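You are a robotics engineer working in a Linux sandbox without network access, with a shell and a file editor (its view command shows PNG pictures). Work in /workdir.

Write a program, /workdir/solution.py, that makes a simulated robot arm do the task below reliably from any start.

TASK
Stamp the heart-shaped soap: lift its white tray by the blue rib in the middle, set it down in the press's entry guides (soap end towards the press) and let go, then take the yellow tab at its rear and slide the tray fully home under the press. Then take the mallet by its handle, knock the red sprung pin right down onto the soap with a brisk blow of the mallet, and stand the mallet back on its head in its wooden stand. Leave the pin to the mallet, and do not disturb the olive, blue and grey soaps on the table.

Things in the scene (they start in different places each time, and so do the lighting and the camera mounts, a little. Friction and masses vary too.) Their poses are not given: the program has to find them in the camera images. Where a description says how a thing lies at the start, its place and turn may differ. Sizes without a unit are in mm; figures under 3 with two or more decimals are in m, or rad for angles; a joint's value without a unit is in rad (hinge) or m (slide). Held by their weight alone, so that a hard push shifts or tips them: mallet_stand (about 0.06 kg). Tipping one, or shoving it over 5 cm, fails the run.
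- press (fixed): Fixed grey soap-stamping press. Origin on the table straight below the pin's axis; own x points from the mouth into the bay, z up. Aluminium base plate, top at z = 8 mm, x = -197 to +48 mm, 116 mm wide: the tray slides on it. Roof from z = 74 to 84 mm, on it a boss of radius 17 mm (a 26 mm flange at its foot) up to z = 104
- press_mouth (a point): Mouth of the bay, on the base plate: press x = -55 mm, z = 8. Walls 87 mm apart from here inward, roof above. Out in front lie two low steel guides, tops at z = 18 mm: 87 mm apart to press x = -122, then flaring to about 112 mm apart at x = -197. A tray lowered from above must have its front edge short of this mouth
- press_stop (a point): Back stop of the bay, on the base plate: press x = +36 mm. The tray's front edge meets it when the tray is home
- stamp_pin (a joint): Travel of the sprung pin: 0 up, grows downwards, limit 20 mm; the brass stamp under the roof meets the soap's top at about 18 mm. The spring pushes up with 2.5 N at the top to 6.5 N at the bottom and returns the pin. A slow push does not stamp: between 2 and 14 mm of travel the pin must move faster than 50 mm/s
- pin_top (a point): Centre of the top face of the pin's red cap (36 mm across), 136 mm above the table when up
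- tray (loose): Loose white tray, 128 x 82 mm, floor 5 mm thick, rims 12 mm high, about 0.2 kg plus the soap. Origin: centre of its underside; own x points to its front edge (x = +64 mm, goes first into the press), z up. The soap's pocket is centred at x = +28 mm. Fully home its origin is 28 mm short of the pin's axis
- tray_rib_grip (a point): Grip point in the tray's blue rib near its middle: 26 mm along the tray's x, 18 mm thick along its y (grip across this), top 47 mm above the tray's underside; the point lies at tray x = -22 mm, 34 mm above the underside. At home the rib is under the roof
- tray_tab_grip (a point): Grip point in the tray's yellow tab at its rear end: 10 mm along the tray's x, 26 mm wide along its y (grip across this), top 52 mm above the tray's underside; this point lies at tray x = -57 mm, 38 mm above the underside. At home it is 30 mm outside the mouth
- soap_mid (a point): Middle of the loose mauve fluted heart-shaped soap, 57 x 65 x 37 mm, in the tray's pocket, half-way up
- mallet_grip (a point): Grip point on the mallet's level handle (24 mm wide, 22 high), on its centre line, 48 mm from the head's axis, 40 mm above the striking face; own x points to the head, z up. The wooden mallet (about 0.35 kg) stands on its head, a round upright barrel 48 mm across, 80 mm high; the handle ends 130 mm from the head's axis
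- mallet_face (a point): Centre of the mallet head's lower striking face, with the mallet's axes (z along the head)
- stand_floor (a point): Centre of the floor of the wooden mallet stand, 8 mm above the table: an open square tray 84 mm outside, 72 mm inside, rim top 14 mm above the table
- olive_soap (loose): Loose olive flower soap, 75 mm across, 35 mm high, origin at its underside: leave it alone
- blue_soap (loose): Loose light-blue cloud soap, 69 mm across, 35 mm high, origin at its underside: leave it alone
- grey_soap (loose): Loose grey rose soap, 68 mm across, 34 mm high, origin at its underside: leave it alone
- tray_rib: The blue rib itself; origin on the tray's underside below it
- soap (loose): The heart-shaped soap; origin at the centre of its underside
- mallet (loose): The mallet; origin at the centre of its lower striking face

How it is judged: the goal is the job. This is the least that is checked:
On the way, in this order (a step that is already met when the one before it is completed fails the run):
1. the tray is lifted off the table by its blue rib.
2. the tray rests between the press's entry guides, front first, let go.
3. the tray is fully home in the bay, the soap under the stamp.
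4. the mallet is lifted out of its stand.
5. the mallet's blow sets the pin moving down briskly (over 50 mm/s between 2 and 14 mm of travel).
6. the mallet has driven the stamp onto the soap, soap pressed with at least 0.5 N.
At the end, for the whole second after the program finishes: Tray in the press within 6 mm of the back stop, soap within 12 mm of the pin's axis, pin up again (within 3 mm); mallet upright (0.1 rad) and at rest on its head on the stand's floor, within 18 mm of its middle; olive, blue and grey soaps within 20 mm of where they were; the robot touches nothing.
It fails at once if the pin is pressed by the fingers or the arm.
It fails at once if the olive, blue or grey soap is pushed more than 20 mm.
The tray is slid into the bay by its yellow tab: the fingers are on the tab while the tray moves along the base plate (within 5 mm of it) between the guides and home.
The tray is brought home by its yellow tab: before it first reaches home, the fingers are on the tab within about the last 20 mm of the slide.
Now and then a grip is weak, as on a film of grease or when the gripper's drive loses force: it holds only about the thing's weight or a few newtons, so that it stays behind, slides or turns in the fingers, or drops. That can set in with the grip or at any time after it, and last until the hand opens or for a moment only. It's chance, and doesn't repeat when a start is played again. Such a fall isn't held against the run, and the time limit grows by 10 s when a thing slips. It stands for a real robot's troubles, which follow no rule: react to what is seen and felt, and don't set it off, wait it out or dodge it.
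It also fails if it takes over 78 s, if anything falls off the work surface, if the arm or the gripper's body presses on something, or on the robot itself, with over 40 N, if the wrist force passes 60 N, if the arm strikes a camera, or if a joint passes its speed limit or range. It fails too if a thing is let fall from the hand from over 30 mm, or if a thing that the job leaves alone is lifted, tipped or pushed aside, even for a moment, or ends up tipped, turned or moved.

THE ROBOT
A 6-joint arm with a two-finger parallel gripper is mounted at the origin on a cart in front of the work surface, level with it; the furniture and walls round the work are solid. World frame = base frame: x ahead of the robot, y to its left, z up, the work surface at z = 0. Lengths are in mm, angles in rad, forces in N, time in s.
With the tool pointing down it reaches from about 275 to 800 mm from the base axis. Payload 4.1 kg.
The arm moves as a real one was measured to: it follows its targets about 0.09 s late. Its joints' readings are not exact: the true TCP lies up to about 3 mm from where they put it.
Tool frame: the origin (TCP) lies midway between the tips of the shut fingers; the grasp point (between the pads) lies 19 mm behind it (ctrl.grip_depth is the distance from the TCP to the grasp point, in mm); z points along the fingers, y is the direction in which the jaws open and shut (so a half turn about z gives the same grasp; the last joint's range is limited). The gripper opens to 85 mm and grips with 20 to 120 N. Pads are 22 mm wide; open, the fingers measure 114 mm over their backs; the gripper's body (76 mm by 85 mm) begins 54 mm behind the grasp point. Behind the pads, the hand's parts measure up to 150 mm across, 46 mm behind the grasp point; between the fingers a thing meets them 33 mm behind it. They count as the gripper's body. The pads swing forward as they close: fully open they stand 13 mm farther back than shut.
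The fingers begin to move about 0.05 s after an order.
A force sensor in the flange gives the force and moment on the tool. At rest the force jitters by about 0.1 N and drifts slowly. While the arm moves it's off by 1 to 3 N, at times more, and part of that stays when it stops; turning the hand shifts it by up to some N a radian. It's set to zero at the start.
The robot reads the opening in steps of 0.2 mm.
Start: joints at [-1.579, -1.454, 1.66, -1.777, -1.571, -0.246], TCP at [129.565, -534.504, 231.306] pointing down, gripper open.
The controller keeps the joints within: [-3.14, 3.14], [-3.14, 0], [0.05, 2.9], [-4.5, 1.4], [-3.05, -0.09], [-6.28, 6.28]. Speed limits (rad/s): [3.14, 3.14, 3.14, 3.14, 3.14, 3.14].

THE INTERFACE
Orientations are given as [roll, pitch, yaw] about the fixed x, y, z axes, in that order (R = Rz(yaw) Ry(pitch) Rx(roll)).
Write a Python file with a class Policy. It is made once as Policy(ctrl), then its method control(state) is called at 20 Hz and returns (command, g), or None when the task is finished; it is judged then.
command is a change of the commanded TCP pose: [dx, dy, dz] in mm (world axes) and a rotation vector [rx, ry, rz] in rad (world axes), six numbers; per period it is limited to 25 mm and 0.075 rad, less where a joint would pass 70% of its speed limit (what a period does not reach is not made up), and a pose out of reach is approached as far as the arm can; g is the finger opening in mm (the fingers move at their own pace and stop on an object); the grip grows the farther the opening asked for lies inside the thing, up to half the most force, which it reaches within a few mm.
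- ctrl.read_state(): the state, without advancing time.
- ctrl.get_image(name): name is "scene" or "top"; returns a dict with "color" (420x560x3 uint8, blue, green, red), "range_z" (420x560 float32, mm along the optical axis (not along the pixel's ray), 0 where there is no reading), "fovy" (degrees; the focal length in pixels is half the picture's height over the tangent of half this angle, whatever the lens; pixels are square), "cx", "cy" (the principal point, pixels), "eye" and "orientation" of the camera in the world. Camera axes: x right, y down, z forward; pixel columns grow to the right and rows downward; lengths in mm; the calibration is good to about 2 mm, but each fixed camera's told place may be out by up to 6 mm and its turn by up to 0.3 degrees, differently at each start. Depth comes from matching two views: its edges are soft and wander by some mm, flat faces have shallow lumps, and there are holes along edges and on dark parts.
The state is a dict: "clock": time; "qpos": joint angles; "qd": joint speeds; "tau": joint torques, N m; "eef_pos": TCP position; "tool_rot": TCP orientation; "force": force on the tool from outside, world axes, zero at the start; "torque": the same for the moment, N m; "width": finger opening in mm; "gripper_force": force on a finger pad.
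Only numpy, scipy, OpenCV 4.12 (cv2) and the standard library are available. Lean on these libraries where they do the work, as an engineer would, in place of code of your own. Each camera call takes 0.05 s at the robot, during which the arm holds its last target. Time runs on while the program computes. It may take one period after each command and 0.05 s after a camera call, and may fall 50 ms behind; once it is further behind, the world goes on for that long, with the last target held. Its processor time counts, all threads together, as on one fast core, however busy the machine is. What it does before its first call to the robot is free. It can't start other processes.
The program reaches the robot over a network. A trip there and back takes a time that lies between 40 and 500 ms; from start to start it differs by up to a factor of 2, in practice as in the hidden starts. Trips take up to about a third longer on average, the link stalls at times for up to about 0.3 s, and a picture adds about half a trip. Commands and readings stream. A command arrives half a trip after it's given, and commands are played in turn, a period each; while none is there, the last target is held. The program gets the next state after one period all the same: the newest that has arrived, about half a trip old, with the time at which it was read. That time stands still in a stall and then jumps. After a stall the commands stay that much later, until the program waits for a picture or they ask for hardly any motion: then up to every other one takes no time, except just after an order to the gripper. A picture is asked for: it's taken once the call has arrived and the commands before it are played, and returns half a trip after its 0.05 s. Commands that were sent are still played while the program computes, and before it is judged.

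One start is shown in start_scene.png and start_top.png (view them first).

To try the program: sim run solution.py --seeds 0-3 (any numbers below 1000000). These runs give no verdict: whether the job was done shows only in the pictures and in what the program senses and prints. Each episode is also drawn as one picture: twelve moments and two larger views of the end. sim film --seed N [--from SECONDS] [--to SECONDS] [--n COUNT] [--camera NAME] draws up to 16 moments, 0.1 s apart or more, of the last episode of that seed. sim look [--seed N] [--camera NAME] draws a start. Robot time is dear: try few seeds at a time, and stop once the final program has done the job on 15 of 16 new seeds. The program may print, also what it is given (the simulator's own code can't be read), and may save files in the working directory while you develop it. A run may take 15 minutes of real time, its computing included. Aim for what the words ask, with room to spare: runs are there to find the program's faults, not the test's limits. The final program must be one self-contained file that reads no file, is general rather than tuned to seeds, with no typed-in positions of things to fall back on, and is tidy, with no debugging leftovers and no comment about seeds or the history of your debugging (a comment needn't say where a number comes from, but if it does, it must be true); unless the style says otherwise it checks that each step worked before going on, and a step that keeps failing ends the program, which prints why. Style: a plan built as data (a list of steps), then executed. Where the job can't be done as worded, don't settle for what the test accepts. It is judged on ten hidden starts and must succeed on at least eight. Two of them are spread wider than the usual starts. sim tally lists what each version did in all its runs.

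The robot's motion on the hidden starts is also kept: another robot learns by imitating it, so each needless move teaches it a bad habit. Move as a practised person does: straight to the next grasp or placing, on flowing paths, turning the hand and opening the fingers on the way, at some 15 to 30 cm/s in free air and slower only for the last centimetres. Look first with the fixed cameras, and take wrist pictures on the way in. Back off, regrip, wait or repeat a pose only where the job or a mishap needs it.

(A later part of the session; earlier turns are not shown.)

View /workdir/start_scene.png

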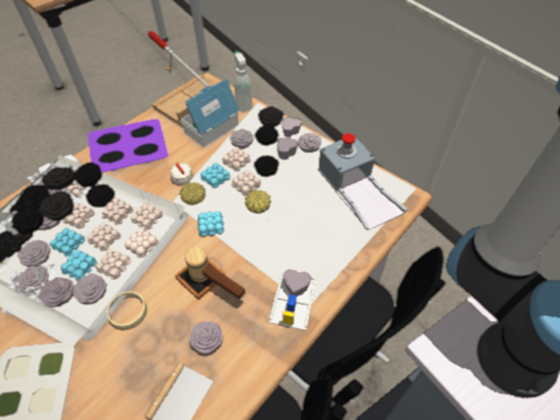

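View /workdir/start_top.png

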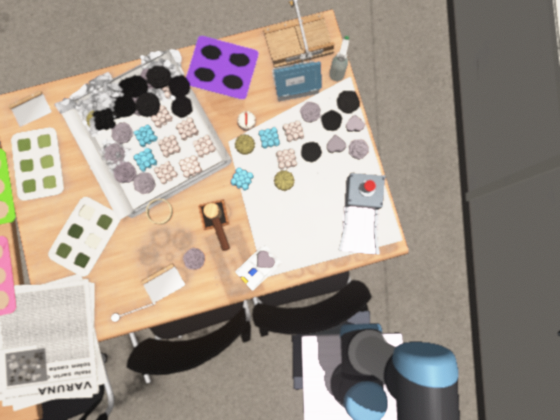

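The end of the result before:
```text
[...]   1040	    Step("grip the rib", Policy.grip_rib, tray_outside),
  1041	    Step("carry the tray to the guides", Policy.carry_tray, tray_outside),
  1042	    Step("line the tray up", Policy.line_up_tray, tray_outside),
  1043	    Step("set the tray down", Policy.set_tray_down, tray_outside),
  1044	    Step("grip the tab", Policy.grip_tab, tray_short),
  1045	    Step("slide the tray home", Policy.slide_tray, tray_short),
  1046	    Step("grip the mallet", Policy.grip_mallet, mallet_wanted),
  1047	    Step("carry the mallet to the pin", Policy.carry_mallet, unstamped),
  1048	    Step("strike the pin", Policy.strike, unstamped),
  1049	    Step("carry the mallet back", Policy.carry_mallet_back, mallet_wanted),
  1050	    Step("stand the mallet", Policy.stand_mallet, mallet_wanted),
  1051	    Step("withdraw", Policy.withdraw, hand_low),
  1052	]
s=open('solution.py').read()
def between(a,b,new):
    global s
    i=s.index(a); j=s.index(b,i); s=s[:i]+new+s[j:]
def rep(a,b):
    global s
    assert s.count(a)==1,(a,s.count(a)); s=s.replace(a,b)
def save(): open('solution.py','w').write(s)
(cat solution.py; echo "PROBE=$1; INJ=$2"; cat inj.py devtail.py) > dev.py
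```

```bash
cd /workdir && sed -n 746,783p solution.py; awk 'length>120{print NR": "length}' solution.py; sim tally | tail -30
```

```text
            return False
        seen = fit_depth(views, TRAY, guesses, range(6))[0]
        merits = [agreement([view], TRAY, seen[None])[0] for view in views]
        if max(merits) < least_merit:
            return False
        soap = [agreement([view], SOAP, seen[None])[0] for view in views]
        if min(soap) < -0.1:
            raise Hopeless("the soap has left the tray's pocket")
        if max(soap) < 0.3:
            print("The soap seems to have shifted in its pocket; the stamp may land off centre.")
        if tilt_of(seen) > 0.5:
            raise Hopeless("the tray lies too steeply to be gripped by its rib")
        if tilt_of(seen) < 0.07 and abs(seen[2]) < 4:
            seen = fit_edges(views[np.argmax(merits)], TRAY_OUTLINE, pose_of(*seen[:2], 0, seen[3]), 4, 0.06)
        elif tilt_of(seen) < 0.07 and inside is not None and np.linalg.norm((seen - inside)[:3]) < 8:
            seen = inside
        self.tray = seen
        return True

    def locate_mallet(self, views, least_merit):
        """Find the mallet and its stand after a mishap; tells whether the mallet was seen well enough."""
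        guesses = [pose for view in views for pose in mallet_guesses(view)] + [self.mallet, self.stand]
        seen = fit_depth(views, MALLET, guesses, (0, 1, 2, 3))[0]
        seen = fit_depth(views, MALLET, [seen], range(6))[0]
        merits = [agreement([view], MALLET, seen[None])[0] for view in views]
        stand = find_stand(views[1], self.stand)
        if max(merits) < least_merit:
            return False
        if stand is not None and np.linalg.norm(stand[:2] - self.stand[:2]) > 7:
            self.stand[:2] = stand[:2]
        if tilt_of(seen) > 0.5:
            raise Hopeless("the mallet lies on its side")
        for floor in (0.0, STAND_FLOOR):
            if tilt_of(seen) < 0.11 and abs(seen[2] - floor) < 4:
                seen = fit_depth(views, MALLET, [pose_of(*seen[:2], floor, seen[3])], (0, 1, 3))[0]
        self.mallet = seen
        return True

310: 121
667: 127
856: 126
881: 122
916: 121
920: 125
versions 1-4: 26 runs
version 5, dev.py: 6 runs, on seeds 6-11; peak wrist force 24 N, highest fall 2 mm, largest shift of a thing to be left alone 0 mm
version 6, dev.py: 8 runs, on seeds 14-21; peak wrist force 62 N, highest fall 2 mm, largest shift of a thing to be left alone 16 mm
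version 7, dev.py: 6 runs, on seeds 7-8,14-17; peak wrist force 43 N, highest fall 2 mm, largest shift of a thing to be left alone 0 mm
version 8, dev.py: 1 runs, on seeds 22; peak wrist force 23 N, highest fall 2 mm, largest shift of a thing to be left alone 0 mm
version 9, dev.py: 1 runs, on seeds 23; peak wrist force 29 N, highest fall 30 mm, largest shift of a thing to be left alone 0 mm
version 10, dev.py: 1 runs, on seeds 24; peak wrist force 25 N, highest fall 52 mm, largest shift of a thing to be left alone 0 mm
version 11, dev.py: 1 runs, on seeds 25; peak wrist force 24 N, highest fall 61 mm, largest shift of a thing to be left alone 0 mm
version 12, dev.py: 1 runs, on seeds 26; peak wrist force 63 N, highest fall 1 mm, largest shift of a thing to be left alone 0 mm
version 13, dev.py: 1 runs, on seeds 27; peak wrist force 24 N, highest fall 92 mm, largest shift of a thing to be left alone 50 mm
version 14, dev.py: 1 runs, on seeds 28; peak wrist force 25 N, highest fall 2 mm, largest shift of a thing to be left alone 0 mm
version 15, dev.py: 1 runs, on seeds 29; peak wrist force 27 N, highest fall 2 mm, largest shift of a thing to be left alone 0 mm
version 16, dev.py: 8 runs, on seeds 30-37; peak wrist force 29 N, highest fall 4 mm, largest shift of a thing to be left alone 0 mm
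The program as it stands hasn't run.
```

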